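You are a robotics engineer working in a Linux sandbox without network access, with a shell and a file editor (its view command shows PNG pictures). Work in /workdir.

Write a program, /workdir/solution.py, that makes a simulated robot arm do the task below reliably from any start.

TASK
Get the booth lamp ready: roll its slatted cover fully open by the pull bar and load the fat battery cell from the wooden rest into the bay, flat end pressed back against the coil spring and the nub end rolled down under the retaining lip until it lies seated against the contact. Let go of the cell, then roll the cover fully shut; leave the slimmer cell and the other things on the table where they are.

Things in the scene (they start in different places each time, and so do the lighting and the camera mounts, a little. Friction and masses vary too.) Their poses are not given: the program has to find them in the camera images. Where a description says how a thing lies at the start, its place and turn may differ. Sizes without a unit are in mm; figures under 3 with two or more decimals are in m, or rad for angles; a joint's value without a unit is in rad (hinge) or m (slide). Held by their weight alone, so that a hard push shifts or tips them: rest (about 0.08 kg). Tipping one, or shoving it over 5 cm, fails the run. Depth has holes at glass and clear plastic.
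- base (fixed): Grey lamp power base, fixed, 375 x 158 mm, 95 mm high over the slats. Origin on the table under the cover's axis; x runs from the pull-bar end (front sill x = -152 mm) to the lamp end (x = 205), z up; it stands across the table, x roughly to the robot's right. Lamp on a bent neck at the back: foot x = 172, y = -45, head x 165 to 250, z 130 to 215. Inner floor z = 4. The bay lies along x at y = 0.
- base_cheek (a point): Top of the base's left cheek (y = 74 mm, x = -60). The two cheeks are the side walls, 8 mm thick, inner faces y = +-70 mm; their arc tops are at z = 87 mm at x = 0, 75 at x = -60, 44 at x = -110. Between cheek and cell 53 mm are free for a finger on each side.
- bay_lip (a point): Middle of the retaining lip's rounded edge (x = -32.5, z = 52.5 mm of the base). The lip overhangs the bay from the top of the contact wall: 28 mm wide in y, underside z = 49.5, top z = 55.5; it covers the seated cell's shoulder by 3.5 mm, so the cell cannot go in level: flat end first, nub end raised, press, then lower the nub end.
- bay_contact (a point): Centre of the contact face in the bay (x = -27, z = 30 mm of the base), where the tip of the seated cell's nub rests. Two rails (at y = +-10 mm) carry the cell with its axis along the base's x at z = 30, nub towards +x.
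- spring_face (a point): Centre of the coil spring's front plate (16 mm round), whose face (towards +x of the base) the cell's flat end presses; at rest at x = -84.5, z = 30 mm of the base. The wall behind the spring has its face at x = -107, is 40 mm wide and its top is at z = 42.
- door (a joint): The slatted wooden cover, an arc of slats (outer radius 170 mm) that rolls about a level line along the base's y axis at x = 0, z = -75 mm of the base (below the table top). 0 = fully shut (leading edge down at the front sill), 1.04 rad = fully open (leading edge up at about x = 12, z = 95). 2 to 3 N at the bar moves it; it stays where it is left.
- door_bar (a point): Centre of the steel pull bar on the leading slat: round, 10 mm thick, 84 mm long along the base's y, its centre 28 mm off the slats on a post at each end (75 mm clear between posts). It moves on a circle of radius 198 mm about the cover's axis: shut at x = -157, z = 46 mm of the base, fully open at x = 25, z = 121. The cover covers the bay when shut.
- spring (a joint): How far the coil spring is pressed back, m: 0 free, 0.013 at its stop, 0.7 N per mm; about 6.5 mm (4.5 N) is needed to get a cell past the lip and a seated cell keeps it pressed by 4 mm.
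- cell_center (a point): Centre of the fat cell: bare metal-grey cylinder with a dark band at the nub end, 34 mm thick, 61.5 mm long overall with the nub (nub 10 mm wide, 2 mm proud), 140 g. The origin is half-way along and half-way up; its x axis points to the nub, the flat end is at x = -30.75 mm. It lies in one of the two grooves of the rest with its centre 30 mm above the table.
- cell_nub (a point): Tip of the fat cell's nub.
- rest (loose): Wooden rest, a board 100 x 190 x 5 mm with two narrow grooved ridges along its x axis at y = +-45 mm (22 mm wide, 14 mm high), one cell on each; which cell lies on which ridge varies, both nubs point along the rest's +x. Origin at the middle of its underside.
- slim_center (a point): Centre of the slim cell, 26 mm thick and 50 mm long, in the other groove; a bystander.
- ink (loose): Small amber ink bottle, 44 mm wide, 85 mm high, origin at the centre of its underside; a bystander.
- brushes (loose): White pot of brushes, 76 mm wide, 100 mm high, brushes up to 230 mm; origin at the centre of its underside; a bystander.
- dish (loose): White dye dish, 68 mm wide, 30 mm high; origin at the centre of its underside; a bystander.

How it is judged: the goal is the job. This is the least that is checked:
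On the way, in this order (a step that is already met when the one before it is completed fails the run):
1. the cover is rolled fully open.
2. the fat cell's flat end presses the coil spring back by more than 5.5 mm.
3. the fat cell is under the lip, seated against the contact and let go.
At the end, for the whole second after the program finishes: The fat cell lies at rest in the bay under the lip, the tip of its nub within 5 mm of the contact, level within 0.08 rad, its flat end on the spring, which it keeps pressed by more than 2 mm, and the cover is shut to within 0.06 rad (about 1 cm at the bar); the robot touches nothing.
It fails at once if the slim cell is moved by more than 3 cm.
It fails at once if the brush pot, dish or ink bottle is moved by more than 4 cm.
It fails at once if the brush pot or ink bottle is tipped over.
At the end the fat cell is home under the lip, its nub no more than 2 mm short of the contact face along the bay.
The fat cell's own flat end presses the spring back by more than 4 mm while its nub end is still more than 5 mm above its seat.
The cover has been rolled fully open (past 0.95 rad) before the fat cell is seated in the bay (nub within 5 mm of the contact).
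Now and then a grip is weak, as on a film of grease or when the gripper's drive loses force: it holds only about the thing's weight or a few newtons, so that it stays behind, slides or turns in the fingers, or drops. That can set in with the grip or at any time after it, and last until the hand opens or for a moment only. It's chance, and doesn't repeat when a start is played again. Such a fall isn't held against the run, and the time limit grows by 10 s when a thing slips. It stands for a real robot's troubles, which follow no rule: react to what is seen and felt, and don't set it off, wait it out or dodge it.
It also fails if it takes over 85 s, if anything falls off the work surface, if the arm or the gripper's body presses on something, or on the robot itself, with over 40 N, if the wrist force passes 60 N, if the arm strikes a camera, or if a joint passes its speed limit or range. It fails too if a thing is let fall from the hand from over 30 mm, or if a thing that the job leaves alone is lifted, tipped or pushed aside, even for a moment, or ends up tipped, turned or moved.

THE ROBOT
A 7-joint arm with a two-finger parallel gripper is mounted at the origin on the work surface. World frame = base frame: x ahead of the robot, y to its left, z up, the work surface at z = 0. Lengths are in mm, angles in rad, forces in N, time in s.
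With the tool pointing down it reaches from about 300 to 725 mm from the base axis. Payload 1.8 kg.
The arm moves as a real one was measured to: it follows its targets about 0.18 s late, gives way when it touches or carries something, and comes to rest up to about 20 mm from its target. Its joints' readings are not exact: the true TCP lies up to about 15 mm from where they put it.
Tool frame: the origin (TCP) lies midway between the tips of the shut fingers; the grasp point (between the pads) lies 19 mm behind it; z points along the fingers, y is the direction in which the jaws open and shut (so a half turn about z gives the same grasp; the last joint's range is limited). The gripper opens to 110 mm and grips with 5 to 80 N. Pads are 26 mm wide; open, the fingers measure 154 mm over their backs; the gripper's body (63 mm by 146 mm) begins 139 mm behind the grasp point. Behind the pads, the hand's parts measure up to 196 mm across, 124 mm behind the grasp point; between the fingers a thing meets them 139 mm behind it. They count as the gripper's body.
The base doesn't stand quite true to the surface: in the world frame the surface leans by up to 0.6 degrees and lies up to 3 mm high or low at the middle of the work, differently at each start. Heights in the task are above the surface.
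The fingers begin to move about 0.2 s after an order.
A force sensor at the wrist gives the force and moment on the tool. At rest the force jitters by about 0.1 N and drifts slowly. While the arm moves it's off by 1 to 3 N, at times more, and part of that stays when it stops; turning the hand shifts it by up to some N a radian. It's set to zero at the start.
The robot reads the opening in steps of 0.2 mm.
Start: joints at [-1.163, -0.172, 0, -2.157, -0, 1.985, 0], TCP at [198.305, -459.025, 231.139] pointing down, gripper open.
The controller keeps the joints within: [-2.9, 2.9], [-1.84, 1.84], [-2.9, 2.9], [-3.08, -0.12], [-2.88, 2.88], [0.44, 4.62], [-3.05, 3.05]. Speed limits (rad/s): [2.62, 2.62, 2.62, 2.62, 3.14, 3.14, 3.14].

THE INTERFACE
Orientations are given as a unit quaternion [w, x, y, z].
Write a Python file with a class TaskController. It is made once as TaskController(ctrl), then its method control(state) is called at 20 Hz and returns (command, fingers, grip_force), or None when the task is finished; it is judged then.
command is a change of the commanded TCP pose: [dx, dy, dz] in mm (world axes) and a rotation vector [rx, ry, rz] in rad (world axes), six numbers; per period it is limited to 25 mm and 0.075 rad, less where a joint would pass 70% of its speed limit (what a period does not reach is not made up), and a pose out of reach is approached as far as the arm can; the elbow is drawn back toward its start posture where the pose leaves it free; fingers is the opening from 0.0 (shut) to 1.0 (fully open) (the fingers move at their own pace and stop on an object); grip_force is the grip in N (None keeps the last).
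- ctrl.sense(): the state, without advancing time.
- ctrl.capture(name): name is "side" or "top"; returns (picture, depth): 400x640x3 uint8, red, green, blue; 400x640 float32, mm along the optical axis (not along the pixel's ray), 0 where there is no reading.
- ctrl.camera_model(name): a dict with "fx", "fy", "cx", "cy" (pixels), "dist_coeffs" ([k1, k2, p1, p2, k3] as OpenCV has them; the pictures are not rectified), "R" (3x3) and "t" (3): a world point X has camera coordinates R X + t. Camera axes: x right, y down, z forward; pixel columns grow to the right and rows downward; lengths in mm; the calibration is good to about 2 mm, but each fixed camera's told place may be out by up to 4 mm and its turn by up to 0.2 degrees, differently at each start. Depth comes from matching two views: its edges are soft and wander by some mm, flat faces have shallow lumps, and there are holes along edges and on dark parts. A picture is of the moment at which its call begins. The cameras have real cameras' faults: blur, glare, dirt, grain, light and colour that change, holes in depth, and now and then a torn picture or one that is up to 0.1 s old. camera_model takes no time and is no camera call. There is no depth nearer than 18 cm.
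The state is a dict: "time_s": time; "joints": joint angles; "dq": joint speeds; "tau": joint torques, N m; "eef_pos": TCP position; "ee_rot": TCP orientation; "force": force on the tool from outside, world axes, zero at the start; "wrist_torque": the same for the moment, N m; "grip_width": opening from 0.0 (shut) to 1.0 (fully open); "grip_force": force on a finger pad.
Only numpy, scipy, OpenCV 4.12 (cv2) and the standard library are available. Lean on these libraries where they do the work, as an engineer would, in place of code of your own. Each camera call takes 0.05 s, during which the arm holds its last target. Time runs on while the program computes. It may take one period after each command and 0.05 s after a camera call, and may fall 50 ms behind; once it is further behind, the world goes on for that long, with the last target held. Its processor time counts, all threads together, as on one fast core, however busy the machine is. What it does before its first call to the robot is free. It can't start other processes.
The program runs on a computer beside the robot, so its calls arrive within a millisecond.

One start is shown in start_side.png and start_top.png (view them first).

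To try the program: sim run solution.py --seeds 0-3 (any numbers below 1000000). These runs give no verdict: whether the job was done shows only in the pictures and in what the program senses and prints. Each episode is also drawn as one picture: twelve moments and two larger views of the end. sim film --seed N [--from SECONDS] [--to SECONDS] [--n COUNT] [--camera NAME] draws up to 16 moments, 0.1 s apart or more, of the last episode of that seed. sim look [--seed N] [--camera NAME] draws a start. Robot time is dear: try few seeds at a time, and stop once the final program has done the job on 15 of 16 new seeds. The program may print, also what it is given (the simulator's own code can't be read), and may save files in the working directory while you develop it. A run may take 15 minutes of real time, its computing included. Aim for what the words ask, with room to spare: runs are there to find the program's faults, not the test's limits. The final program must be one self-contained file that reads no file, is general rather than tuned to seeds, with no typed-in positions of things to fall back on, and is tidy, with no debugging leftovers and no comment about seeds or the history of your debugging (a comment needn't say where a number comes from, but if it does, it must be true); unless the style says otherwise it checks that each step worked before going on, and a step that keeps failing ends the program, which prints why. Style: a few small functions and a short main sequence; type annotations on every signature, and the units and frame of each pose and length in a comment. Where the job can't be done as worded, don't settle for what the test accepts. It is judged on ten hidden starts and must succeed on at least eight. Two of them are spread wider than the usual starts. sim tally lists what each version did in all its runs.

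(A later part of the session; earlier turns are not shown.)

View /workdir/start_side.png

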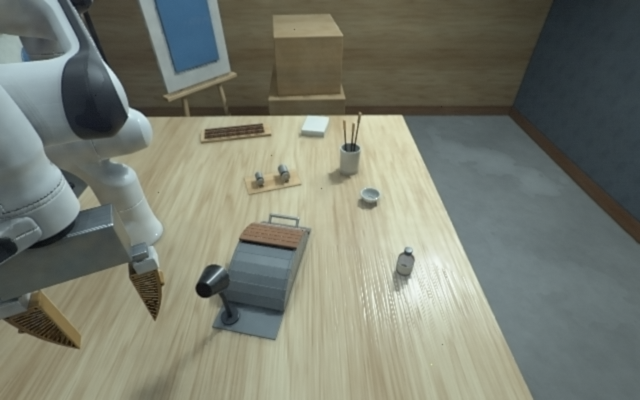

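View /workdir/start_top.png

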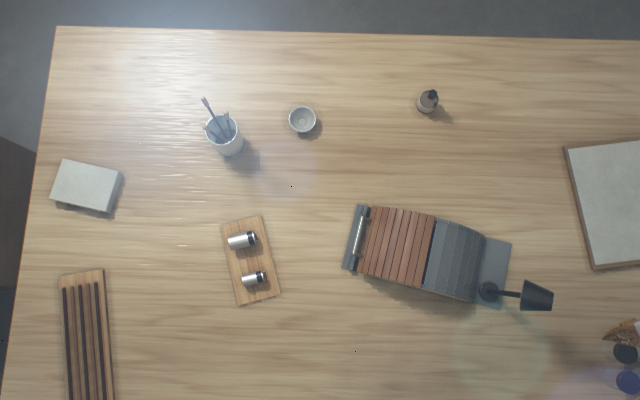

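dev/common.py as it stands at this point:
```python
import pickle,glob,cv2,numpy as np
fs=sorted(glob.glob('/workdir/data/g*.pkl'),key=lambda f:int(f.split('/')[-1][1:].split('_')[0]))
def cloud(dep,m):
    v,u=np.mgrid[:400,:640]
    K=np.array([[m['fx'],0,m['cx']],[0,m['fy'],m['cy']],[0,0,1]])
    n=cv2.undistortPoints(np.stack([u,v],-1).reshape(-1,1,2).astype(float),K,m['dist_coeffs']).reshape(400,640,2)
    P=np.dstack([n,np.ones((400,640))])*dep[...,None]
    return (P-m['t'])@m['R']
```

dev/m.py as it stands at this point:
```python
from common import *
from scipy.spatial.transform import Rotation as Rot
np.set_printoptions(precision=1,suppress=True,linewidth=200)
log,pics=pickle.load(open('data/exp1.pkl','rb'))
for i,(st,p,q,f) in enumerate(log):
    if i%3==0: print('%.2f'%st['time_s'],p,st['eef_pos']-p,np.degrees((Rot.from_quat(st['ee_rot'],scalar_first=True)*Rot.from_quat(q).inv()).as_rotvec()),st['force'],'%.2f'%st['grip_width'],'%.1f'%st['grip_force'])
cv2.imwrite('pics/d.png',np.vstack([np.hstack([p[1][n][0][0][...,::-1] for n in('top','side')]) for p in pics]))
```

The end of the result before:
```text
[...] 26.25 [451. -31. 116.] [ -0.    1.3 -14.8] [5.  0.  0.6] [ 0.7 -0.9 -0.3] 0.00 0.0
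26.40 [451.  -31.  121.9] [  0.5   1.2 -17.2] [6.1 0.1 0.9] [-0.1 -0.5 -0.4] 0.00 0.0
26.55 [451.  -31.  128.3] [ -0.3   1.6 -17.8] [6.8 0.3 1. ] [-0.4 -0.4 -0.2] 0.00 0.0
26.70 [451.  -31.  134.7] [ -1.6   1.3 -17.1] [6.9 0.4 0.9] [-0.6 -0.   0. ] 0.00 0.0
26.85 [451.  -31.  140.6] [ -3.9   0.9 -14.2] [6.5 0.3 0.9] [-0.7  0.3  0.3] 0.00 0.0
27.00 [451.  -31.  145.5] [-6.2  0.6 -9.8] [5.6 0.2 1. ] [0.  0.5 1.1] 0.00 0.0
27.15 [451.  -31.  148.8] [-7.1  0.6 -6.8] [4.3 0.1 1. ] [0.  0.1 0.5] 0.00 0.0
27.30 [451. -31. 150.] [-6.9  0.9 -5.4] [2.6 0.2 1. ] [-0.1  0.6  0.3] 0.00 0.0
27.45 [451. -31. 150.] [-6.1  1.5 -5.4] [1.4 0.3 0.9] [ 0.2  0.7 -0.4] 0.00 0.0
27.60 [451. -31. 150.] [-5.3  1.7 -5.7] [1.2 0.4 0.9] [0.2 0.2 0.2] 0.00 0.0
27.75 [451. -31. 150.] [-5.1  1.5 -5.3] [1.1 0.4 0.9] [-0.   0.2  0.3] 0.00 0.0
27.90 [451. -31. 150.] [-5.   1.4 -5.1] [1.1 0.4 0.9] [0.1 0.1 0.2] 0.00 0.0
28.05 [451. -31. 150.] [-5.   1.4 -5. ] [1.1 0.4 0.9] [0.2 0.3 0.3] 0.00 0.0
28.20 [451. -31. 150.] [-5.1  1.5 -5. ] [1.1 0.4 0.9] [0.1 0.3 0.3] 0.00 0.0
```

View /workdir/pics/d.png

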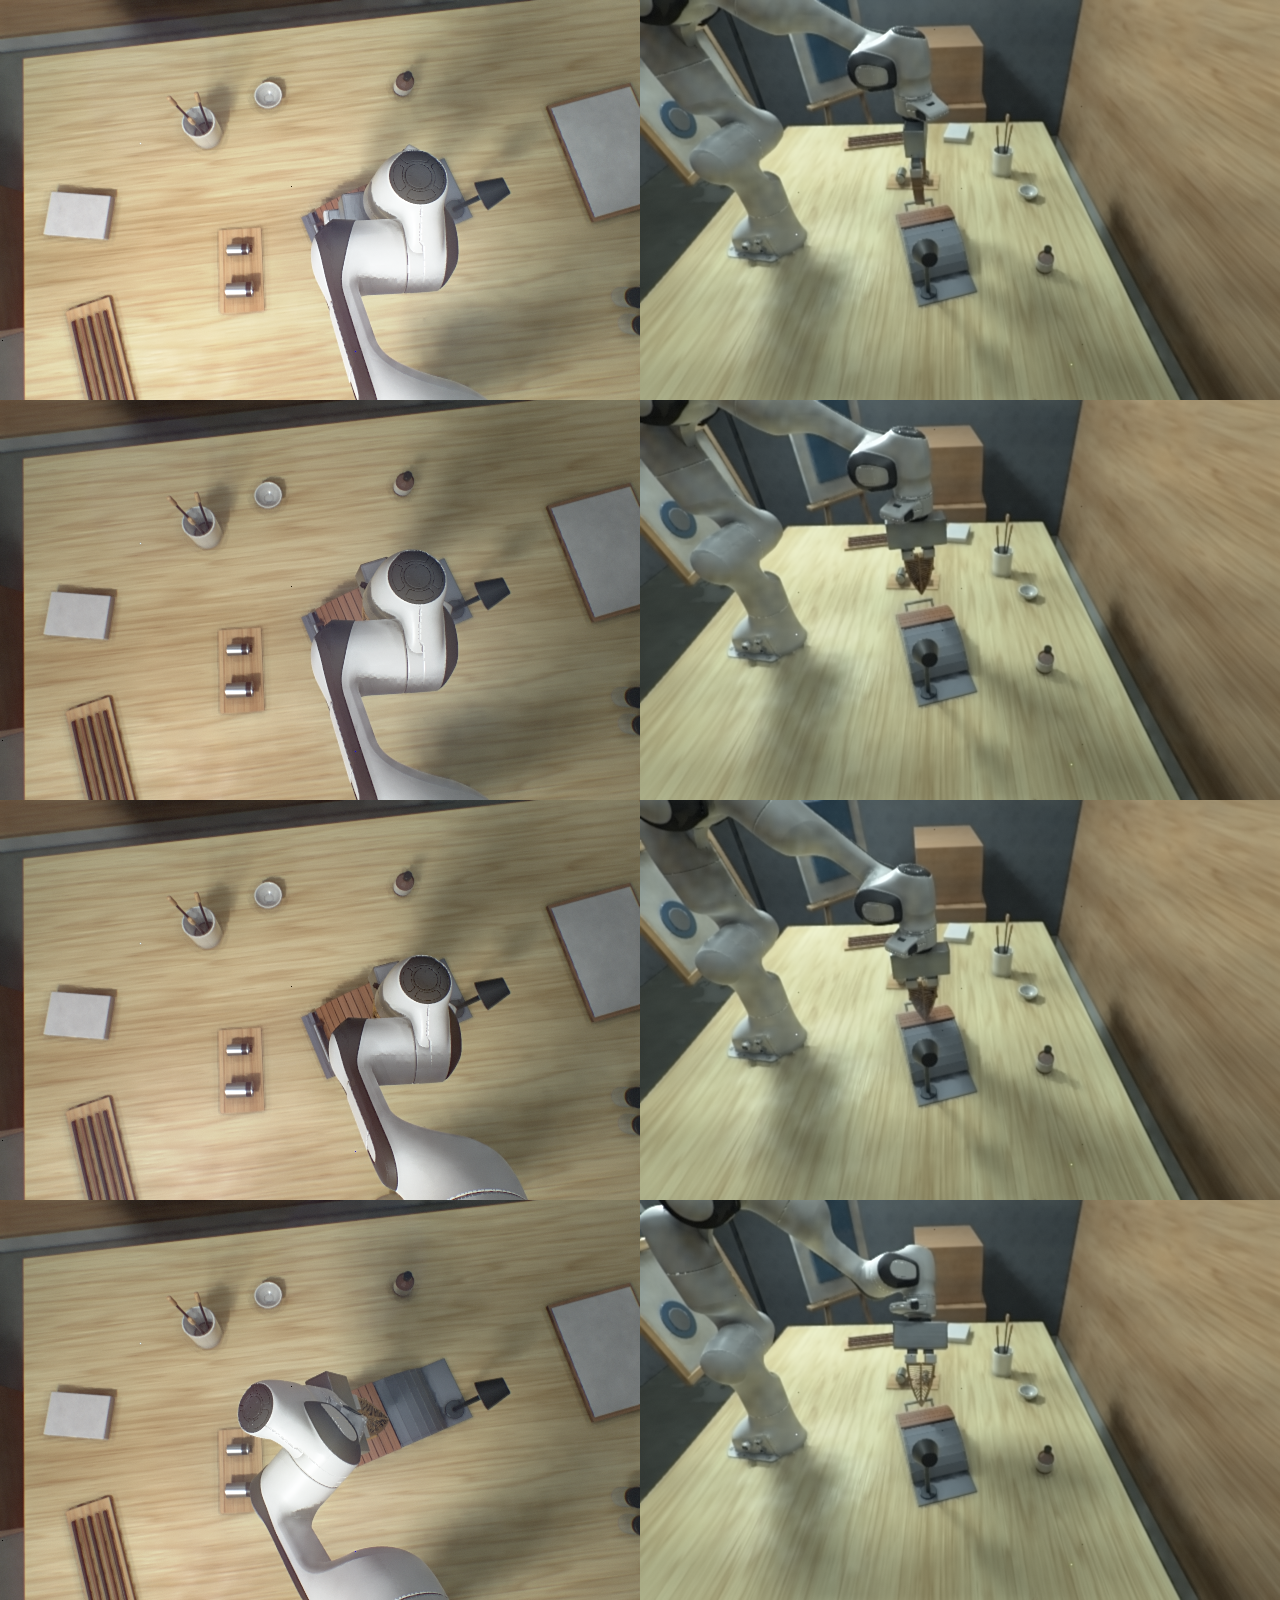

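```bash
cd /workdir; cat > dev/kin.py <<'E'
import numpy as np
from scipy.spatial.transform import Rotation as Rot
DH=[(0,333,0),(0,0,-np.pi/2),(0,316,np.pi/2),(82.5,0,np.pi/2),(-82.5,384,-np.pi/2),(0,0,np.pi/2),(88,0,np.pi/2)]
def fk(q):
    T=np.eye(4); F=[]
    for (a,d,al),t in zip(DH,q):
        ca,sa,c,s=np.cos(al),np.sin(al),np.cos(t),np.sin(t)
        T=T@np.array([[c,-s,0,a],[s*ca,c*ca,-sa,-d*sa],[s*sa,c*sa,ca,d*ca],[0,0,0,1]]); F.append(T)
    return F
def jac(q,p):
    return np.array([np.r_[np.cross(T[:3,2],p-T[:3,3]),T[:3,2]] for T in fk(q)]).T
E
cat > dev/m.py <<'E'
from common import *
from kin import *
np.set_printoptions(precision=1,suppress=True,linewidth=200)
log,pics=pickle.load(open('data/exp1.pkl','rb'))
for i,(st,p,q,f) in enumerate(log):
    T=fk(st['joints'])[-1]; R=Rot.from_quat(st['ee_rot'],scalar_first=True)
    if i in(0,200,560): print(T[:3,:3].T@(st['eef_pos']-T[:3,3]),np.degrees(Rot.from_matrix(T[:3,:3].T@R.as_matrix()).as_rotvec()))
    if i%6==0 and i>60:
        _,p,q,_=log[i-3]
        e=np.r_[p-st['eef_pos'],(Rot.from_quat(q)*R.inv()).as_rotvec()]
        print('%.2f'%st['time_s'],np.linalg.pinv(jac(st['joints'],st['eef_pos']))@e*1000,st['dq']*1000,st['tau'])
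E
python3 dev/m.py
```

```text
[  0.   -0.  348.3] [ 0. -0.  0.]
3.30 [ -6.3  16.    8.7  25.6 -16.6  -3.9  27.8] [ 85.9   5.8 -85.1  13.  -35.9  -0.7  27.1] [  0.4 -20.2  -3.7  26.4  -0.2   3.1   0.5]
3.60 [ -5.2  18.4   9.8  24.  -16.   -3.1  28.8] [ 96.1   0.3 -95.9  -0.5 -32.5  -0.6  23.6] [  0.6 -20.   -3.1  26.2  -0.1   3.    0.5]
3.90 [ -5.2  20.3   9.7  23.8 -16.   -2.4  28.5] [ 88.    2.6 -84.4   0.3 -28.7  -0.1  23.3] [  0.5 -20.2  -2.9  26.1  -0.1   3.    0.5]
4.20 [ -5.   20.3   9.7  23.7 -16.   -1.9  28.5] [ 79.    6.8 -76.1  -0.3 -25.4   0.1  19.6] [  0.5 -20.4  -2.7  26.1  -0.2   3.    0.5]
4.50 [ -4.8  20.    9.6  23.6 -16.   -1.4  28.5] [ 71.6   3.9 -68.2  -0.6 -23.    0.1  17.7] [  0.5 -20.6  -2.5  26.2  -0.1   3.1   0.5]
4.90 [ -4.8  19.8  10.   23.5 -16.2  -1.2  30.6] [ 11.2   1.  -10.1  -0.1  -6.4  -0.2 431.3] [  0.5 -20.7  -2.4  26.2  -0.1   3.1   0.7]
5.20 [ -8.4  19.4  13.3  23.3 -14.7  -1.   58. ] [   0.1    0.2    0.3    0.3   -1.1    0.  1094.1] [ -0.  -20.8  -1.4  26.2  -0.1   3.    0.6]
5.50 [-11.8  19.1  13.6  23.3 -12.8  -1.1  73.9] [ -45.    -0.3   64.     0.1    0.1    0.1 1378. ] [ -1.2 -20.7  -1.2  26.2   0.2   3.    0.6]
5.80 [-11.8  18.1  11.1  23.6  -6.6  -1.7  72. ] [ -61.5   -0.    57.3   -1.3   -0.1   -0.3 1191.3] [ -1.1 -20.7  -1.4  26.3   0.5   3.    0.5]
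6.10 [-9.3 17.9  9.  23.7 -4.8 -1.9 57.4] [ -0.4   0.3  -0.2  -0.   -0.3   0.7 580. ] [ -0.9 -20.7  -1.6  26.3   0.5   3.    0.4]
6.40 [-5.3 18.2  5.3 23.8 -6.2 -1.9 27.3] [-0.1 -0.4  0.2  0.8 -0.4  0.4 49.4] [ -0.1 -20.6  -2.7  26.3   0.3   3.    0.5]
6.70 [-3.8 18.6  7.1 23.7 -8.9 -1.7 24.8] [ 59.6   0.4 -64.8  -0.2   0.4  -0.2   8.3] [  0.6 -20.6  -2.6  26.2   0.    3.    0.5]
7.00 [ -4.1  19.2   7.4  23.6 -11.1  -1.3  24.9] [ 66.4   4.3 -63.    0.3 -20.2   0.1  17.9] [  0.5 -20.6  -2.5  26.2  -0.    3.    0.5]
7.40 [ -4.   20.5   7.5  25.1 -11.4  -0.9  25. ] [ 44.   13.  -42.4  10.7 -20.5   0.6  14.5] [  0.6 -20.8  -2.3  26.4  -0.    3.1   0.5]
7.70 [ -4.   23.9   7.3  28.1 -11.7  -0.5  25.2] [ 50.5  45.4 -49.3  40.8 -21.5   0.4  17.8] [  0.5 -21.2  -2.1  26.4   0.    3.1   0.5]
8.00 [ -3.6  22.8   7.2  27.6 -12.   -0.4  25.5] [ 46.3  45.9 -44.5  41.6 -19.1  -0.1  14.9] [  0.5 -21.9  -2.   26.4  -0.    3.1   0.5]
8.30 [ -3.4  22.4   6.9  27.4 -12.3  -0.4  25.6] [ 41.2  43.2 -40.5  41.1 -16.5   0.3  12.9] [  0.5 -22.4  -1.8  26.3   0.    3.1   0.5]
8.60 [ -3.1  22.2   6.7  27.5 -12.5  -0.6  25.8] [ 38.5  42.1 -35.4  41.2 -13.7  -0.1  11.1] [  0.5 -22.9  -1.7  26.4  -0.    3.    0.5]
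8.90 [ -2.8  20.6   6.5  26.4 -12.8  -0.9  26. ] [ 34.8  27.5 -32.8  25.1  -9.8  -0.5   7.4] [  0.5 -23.5  -1.5  26.3  -0.    3.    0.5]
9.20 [ -2.7  15.9   6.4  22.1 -12.6  -0.9  25.8] [ 32.1  -0.3 -29.7  -1.1  -5.6  -0.2   5.1] [  0.6 -23.8  -1.5  26.1  -0.    3.    0.5]
9.50 [ -2.4   3.9   6.1   9.7 -12.1  -0.5  25.3] [ 28.7  -0.4 -27.2   0.   -5.1  -0.1   3.9] [  0.5 -24.3  -1.4  25.3   0.    2.7   0.5]
9.80 [ -2.3  -8.1   5.9  -2.8 -11.7  -0.2  25. ] [ 26.4   0.2 -25.6   0.6  -5.6   0.5   3.5] [  0.5 -24.8  -1.3  24.6   0.    2.6   0.5]
10.10 [ -2.1 -20.2   5.8 -13.8 -11.4   0.1  24.7] [ 22.9  -0.  -22.9 -13.3  -4.3   0.2   2.2] [  0.5 -25.5  -1.3  24.3  -0.    2.5   0.5]
[ -0.   -0.  348.3] [ 0. -0. -0.]
10.40 [ -2.  -31.    5.7 -20.3 -11.1   0.4  24.6] [ 20.4 -19.1 -20.4 -28.5  -4.1   0.2   1.4] [  0.5 -26.1  -1.2  24.3  -0.    2.6   0.5]
10.70 [ -2.2 -31.    5.8 -20.3 -10.9   0.3  24.5] [ 17.6 -31.1 -16.8 -26.7  -4.4  -0.1   4.1] [  0.5 -25.4  -1.2  24.4   0.    2.6   0.5]
11.00 [ -2.  -27.5   6.3 -17.6 -11.    0.2  25. ] [21.8 -0.5 -7.  -1.1 -0.4  0.6 17.6] [  0.7 -25.4  -1.   24.4  -0.    2.6   0.5]
11.30 [ -2.  -27.4   6.4 -17.4 -11.    0.2  25.3] [32.8 -0.7 -0.8 -0.1  0.2 -0.2 32. ] [  0.5 -25.4  -1.2  24.3   0.    2.5   0.5]
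11.60 [ -2.  -27.3   6.4 -17.2 -11.    0.2  25.3] [28.9 -0.3 -0.6  0.6 -1.   0.4 28.3] [  0.5 -25.3  -1.1  24.4   0.    2.6   0.5]
11.90 [ -1.9 -27.    6.6 -16.9 -11.    0.2  25.5] [29.4  0.3 -1.   0.3 -0.2  0.7 30.1] [  0.5 -25.3  -1.1  24.4   0.    2.6   0.5]
12.20 [ -1.9 -26.6   6.6 -16.5 -11.    0.2  25.6] [30.1 -0.2  0.2  0.7  0.1  0.4 28.8] [  0.5 -25.3  -1.1  24.4   0.    2.6   0.5]
12.50 [ -2.1 -26.2   6.3 -16.1 -11.1   0.2  25.2] [16.5  0.4 -1.4  0.5 -0.8  1.1 15.3] [  0.3 -25.3  -1.3  24.4  -0.1   2.6   0.5]
12.80 [ -2.6 -26.2   5.4 -16.2 -10.9   0.2  23.3] [  7.2  -0.4 -22.7   0.2 -10.   -0.8   0.4] [  0.3 -25.3  -1.4  24.4   0.    2.6   0.4]
13.10 [ -1.9 -26.5   4.4 -16.6 -10.    0.2  16.8] [ -0.   -0.5 -28.   -0.4 -12.7   0.1  -0.2] [  0.5 -25.3  -1.2  24.3  -0.    2.6   0.3]
13.40 [ -1.5 -26.7   3.2 -16.9  -9.3   0.2  10.2] [ -0.4   0.2 -24.8   0.8 -10.4  -0.8  -0.1] [  0.4 -25.3  -1.1  24.4  -0.    2.6   0.1]
13.70 [ -1.3 -26.8   1.8 -17.2  -8.8   0.2   3.5] [ -0.4   0.7 -24.8  -0.9 -11.2   1.1   0.2] [  0.4 -25.4  -1.   24.4  -0.    2.6  -0. ]
14.00 [ -1.2 -26.9   0.4 -17.2  -8.4   0.2  -3.2] [ -0.5  -0.5 -22.9   0.3 -10.4   0.4  -0. ] [  0.2 -25.4  -1.   24.3  -0.    2.6  -0.2]
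14.30 [ -0.9 -26.9  -0.7 -17.3  -8.1   0.2  -8.8] [ -0.2   0.7 -10.8  -0.5  -2.5   0.1   0.3] [  0.2 -25.4  -0.8  24.4   0.1   2.6  -0.3]
14.60 [ -0.7 -27.5  -0.4 -16.2  -8.1  -1.7  -8.7] [-0.6 -4.7 -0.8 -0.6  0.7  0.   0.5] [  0.3 -25.7  -0.9  24.7   0.    2.5  -0.3]
14.90 [ -0.7 -27.   -0.4 -10.   -8.1 -12.6  -8.7] [  0.  -25.3  -0.3  -0.7  -0.4  -1.1  -0.5] [  0.3 -25.4  -0.9  25.   -0.    2.2  -0.2]
15.20 [ -0.7 -24.1  -0.5  -3.6  -8.1 -22.2  -8.7] [ -0.6 -25.3  -1.2  -1.7  -0.6 -19.2  -0.1] [  0.2 -25.1  -0.9  25.4   0.    2.   -0.2]
15.50 [ -0.7 -20.6  -0.5   2.9  -8.1 -26.   -8.8] [ -0.7 -26.9   0.3   0.1  -0.4 -25.1   0.5] [  0.3 -24.9  -0.9  25.9   0.    2.   -0.3]
15.80 [ -0.7 -16.8  -0.5   9.5  -8.1 -29.6  -8.8] [  0.6 -27.3   1.1   0.4   0.1 -24.1   0.3] [  0.3 -24.6  -0.9  26.5   0.    2.1  -0.3]
16.10 [ -0.8 -13.5  -0.6  13.5  -8.1 -31.1  -8.8] [  0.1 -12.4   0.1   6.6   0.3 -12.9   0.3] [  0.3 -24.2  -1.   26.5  -0.    2.1  -0.3]
16.40 [ -0.8 -11.8  -0.6  12.1  -8.1 -28.6  -8.8] [ 0.4 -0.5 -0.3 -0.1 -0.2 -0.5 -0. ] [  0.3 -24.   -1.   26.2   0.    2.1  -0.3]
16.70 [ -0.7  -7.5  -0.5   5.6  -8.  -17.7  -8.9] [-0.2 -0.6 -0.3  0.9  0.8 -0.6 -0.1] [  0.3 -23.2  -1.   25.3   0.    2.3  -0.3]
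17.00 [-0.7 -3.1 -0.5 -0.6 -8.  -6.8 -8.9] [-0.1  0.6 -0.4 -7.5 -0.6 -0.4  0.1] [  0.3 -22.3  -1.   24.6   0.    2.4  -0.2]
17.30 [-0.6  1.3 -0.4 -1.8 -7.9  4.1 -8.9] [ -0.4  -0.9  -0.6 -21.4   0.    0.1  -0.2] [  0.3 -22.   -1.   24.6  -0.    2.8  -0.2]
17.60 [-0.6  3.9 -0.2 -3.  -7.9 15.  -8.9] [  0.2  12.5  -1.1 -13.2  -0.    1.4  -0.3] [  0.3 -22.   -1.   24.5  -0.    3.2  -0.2]
17.90 [-0.5  3.2 -0.2 -3.7 -7.9 17.5 -8.8] [-0.4 12.5  1.  -6.7 -0.4 14.9  0.3] [  0.3 -22.3  -1.   24.6   0.    3.2  -0.3]
18.20 [-0.5  2.6 -0.3 -3.5 -7.8 16.6 -9.2] [ -0.1   2.9  -9.3 -14.2  -5.5  27.4   0.2] [  0.1 -21.8  -1.2  24.1  -0.    3.1  -0.3]
18.50 [ -2.1   9.9  -4.9  -6.4  -7.8  22.7 -21.4] [  -0.5   94.7  -72.1 -102.4  -21.3  201.5  -47.5] [ -0.7 -21.6  -1.1  23.7  -0.    3.1  -0.5]
18.80 [ -4.1   8.4  -6.5  -4.9  -9.6  21.1 -23.8] [-38.6 142.6 -56.8 -87.4  -8.7 220.  -87.8] [ -1.  -23.5  -0.6  23.8  -0.1   3.1  -0.5]
19.10 [ -3.1   1.7  -4.7  -4.1  -9.8  17.3 -21.2] [-23.8  59.7  -8.2 -15.5   0.2  61.3 -31.2] [ -0.6 -25.   -0.1  23.7  -0.1   3.1  -0.5]
19.40 [ -2.7  -1.6  -4.   -4.   -9.7  14.7 -20.1] [ 0.2 -0.6 -1.3 -0.2 -0.   1.  -0.4] [ -0.9 -24.6  -0.2  23.4  -0.1   3.1  -0.5]
19.70 [ -2.7  -1.6  -4.   -4.   -9.7  14.6 -20. ] [-0.5 -0.5 -0.2 -0.4  0.1  0.6 -0.5] [ -1.  -24.7  -0.   23.4  -0.1   3.1  -0.5]
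20.00 [ -2.3   1.5  -3.7  -5.6  -9.4  18.  -19.5] [-4.1  0.8  0.2 -9.8 -0.4 20.  -3.1] [ -1.  -24.    0.2  22.9  -0.    3.1  -0.5]
20.30 [ -1.9   4.9  -3.2  -4.5  -9.1  19.  -19.1] [ -2.7  20.3   0.4 -16.1   0.2  35.8  -2.1] [ -1.  -24.1   0.3  23.    0.    3.2  -0.5]
20.60 [ -1.6   4.2  -2.9  -4.3  -8.7  18.6 -18.7] [ -3.1  23.1   0.7 -11.2  -0.2  33.7  -1.9] [ -1.  -24.3   0.6  22.9   0.    3.1  -0.5]
20.90 [ -1.3   4.2  -2.6  -4.5  -8.4  18.8 -18.3] [ -2.6  21.1   0.3 -12.4   0.5  33.3  -2.3] [ -1.  -24.4   0.7  22.7   0.    3.1  -0.5]
21.20 [ -1.1   4.3  -2.3  -4.5  -8.1  18.9 -18.1] [ -4.5  21.9   3.5 -11.8  -0.2  34.8  -1. ] [ -1.  -24.5   0.8  22.6   0.1   3.1  -0.5]
21.50 [ -1.1   7.2  -2.4  -6.2  -7.5  23.1 -18.4] [-4.9  0.5  5.7 -0.   0.9  0.7 -0.4] [ -1.1 -23.9   0.8  22.    0.1   3.2  -0.5]
21.80 [ -1.   13.8  -2.6  -8.5  -7.   31.  -18.9] [-4.9  0.   4.6 -3.9  0.6  6.6  0.2] [ -1.  -23.1   0.7  21.4   0.1   3.3  -0.5]
22.10 [ -1.   20.5  -2.8 -10.9  -6.5  39.2 -19.3] [-4.7  0.3  4.8 -3.4 -0.   6.2 -0.3] [ -1.1 -22.3   0.7  20.8   0.1   3.4  -0.5]
22.40 [ -1.   27.2  -3.  -13.5  -6.   47.7 -19.7] [-3.2 -0.3  4.7 -3.1  0.5  5.7  0.2] [ -1.1 -21.4   0.7  20.2   0.1   3.5  -0.5]
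22.70 [ -1.   33.9  -3.2 -16.1  -5.6  56.4 -20. ] [-3.2 -0.4  4.2 -2.8 -0.2  5.4 -0.5] [ -1.2 -20.6   0.7  19.6   0.1   3.5  -0.5]
23.00 [ -1.   40.6  -3.3 -18.8  -5.2  65.2 -20.4] [-3.2  0.8  4.4 -1.4  0.6  1.7  0.6] [ -1.1 -19.8   0.5  19.1   0.1   3.7  -0.5]
23.30 [ -1.   41.7  -3.4 -19.4  -5.   66.9 -20.5] [-2.9  0.6  2.9  0.1 -0.7 -0.9  0.3] [ -1.2 -19.9   0.6  19.    0.1   3.7  -0.5]
23.70 [ -1.   40.3  -3.4 -18.7  -4.9  64.8 -20.5] [-1.7 -0.1  0.8 -1.2 -0.6 -0.   0. ] [ -1.2 -20.3   0.6  19.4   0.2   3.6  -0.5]
24.00 [ -1.1  32.   -3.4 -14.2  -5.1  52.  -20.4] [-2.6 -1.1  2.  -0.5  0.4 -1.6 -0.3] [ -1.2 -21.3   0.6  20.3   0.2   3.5  -0.5]
24.30 [ -1.1  24.2  -3.4  -9.8  -5.2  39.2 -20.2] [-1.8 -1.7  1.7 -0.1  1.   0.1  0.1] [ -1.1 -22.4   0.6  21.    0.1   3.3  -0.5]
24.60 [ -1.2  16.4  -3.3  -5.3  -5.4  26.4 -20.1] [-1.9 -1.7  2.2  0.2  0.6 -1.1  0.4] [ -1.1 -23.4   0.6  21.9   0.2   3.   -0.5]
24.90 [ -1.2   8.6  -3.3  -0.9  -5.5  13.7 -20. ] [-1.4 -2.1  1.8 -0.8 -0.4 -0.1  0.2] [ -1.2 -24.3   0.6  22.7   0.2   2.9  -0.5]
25.20 [ -1.3   1.1  -3.3   3.6  -5.6   1.1 -19.8] [-1.6 -1.6  1.2 -0.1 -0.6  1.5 -0.7] [ -1.1 -25.3   0.6  23.5   0.2   2.7  -0.5]
25.50 [ -1.3  -6.3  -3.2   8.1  -5.8 -11.7 -19.7] [-1.1 -4.2  1.8  1.5 -0.3 -1.3 -0.3] [ -1.1 -26.2   0.6  24.3   0.2   2.5  -0.5]
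25.80 [ -1.3  -9.8  -3.2  10.4  -5.8 -18.1 -19.3] [-0.4  0.8  1.1 -0.   0.1  0.1  0.2] [ -1.1 -26.4   0.6  24.4   0.2   2.5  -0.5]
26.10 [ -1.8 -12.6   2.4  10.  -15.1 -20.2   4.5] [ -15.    -3.6   81.1    7.4 -175.2    0.7    4. ] [ -0.5 -26.8   1.4  24.6  -0.4   2.3   0.6]
26.40 [ -0.4 -20.   13.7  10.8 -26.9 -34.1  44. ] [  -1.   -32.8  293.4   43.2 -572.3 -147.8  654.4] [  0.2 -26.7   1.1  24.7  -0.3   2.    0.6]
26.70 [  1.7  -8.5  16.2  18.1 -26.1 -36.4  44.7] [  62.6   -1.   303.8   93.4 -605.4 -333.   710.7] [  0.7 -25.2   0.1  24.5  -0.4   1.6   0.5]
27.00 [  0.7  26.2  15.5  36.6 -25.8 -35.5  41.9] [ 136.    61.4  200.6  112.6 -439.2 -381.9  527.4] [  0.1 -22.6  -0.7  24.3  -0.6   1.1   0.5]
27.30 [  0.9  32.1  11.3  39.2 -22.  -35.6  34.3] [ 115.4  135.2   33.4  102.7 -189.6 -192.3  230.4] [ -0.3 -24.4  -1.   24.1  -0.8   0.7   0.5]
27.60 [  0.4  17.6   6.3  28.9 -14.5 -28.7  24.2] [ 22.6  14.6 -19.3  16.3 -10.1 -14.2   5. ] [  0.4 -25.3  -1.5  24.   -0.9   0.6   0.5]
27.90 [  0.6  17.6   6.4  27.4 -13.9 -27.   24.7] [ 64.1  -0.  -63.    1.4  -4.7  -4.7   3.1] [  0.5 -25.3  -1.3  24.   -1.    0.6   0.5]
28.20 [  0.6  18.1   6.3  27.6 -13.9 -26.9  24.7] [ 59.6   0.5 -58.4   0.1  -5.6  -3.    3.4] [  0.4 -25.3  -1.3  23.9  -0.9   0.6   0.5]
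[ -0.    0.  348.3] [ 0. -0.  0.]
```

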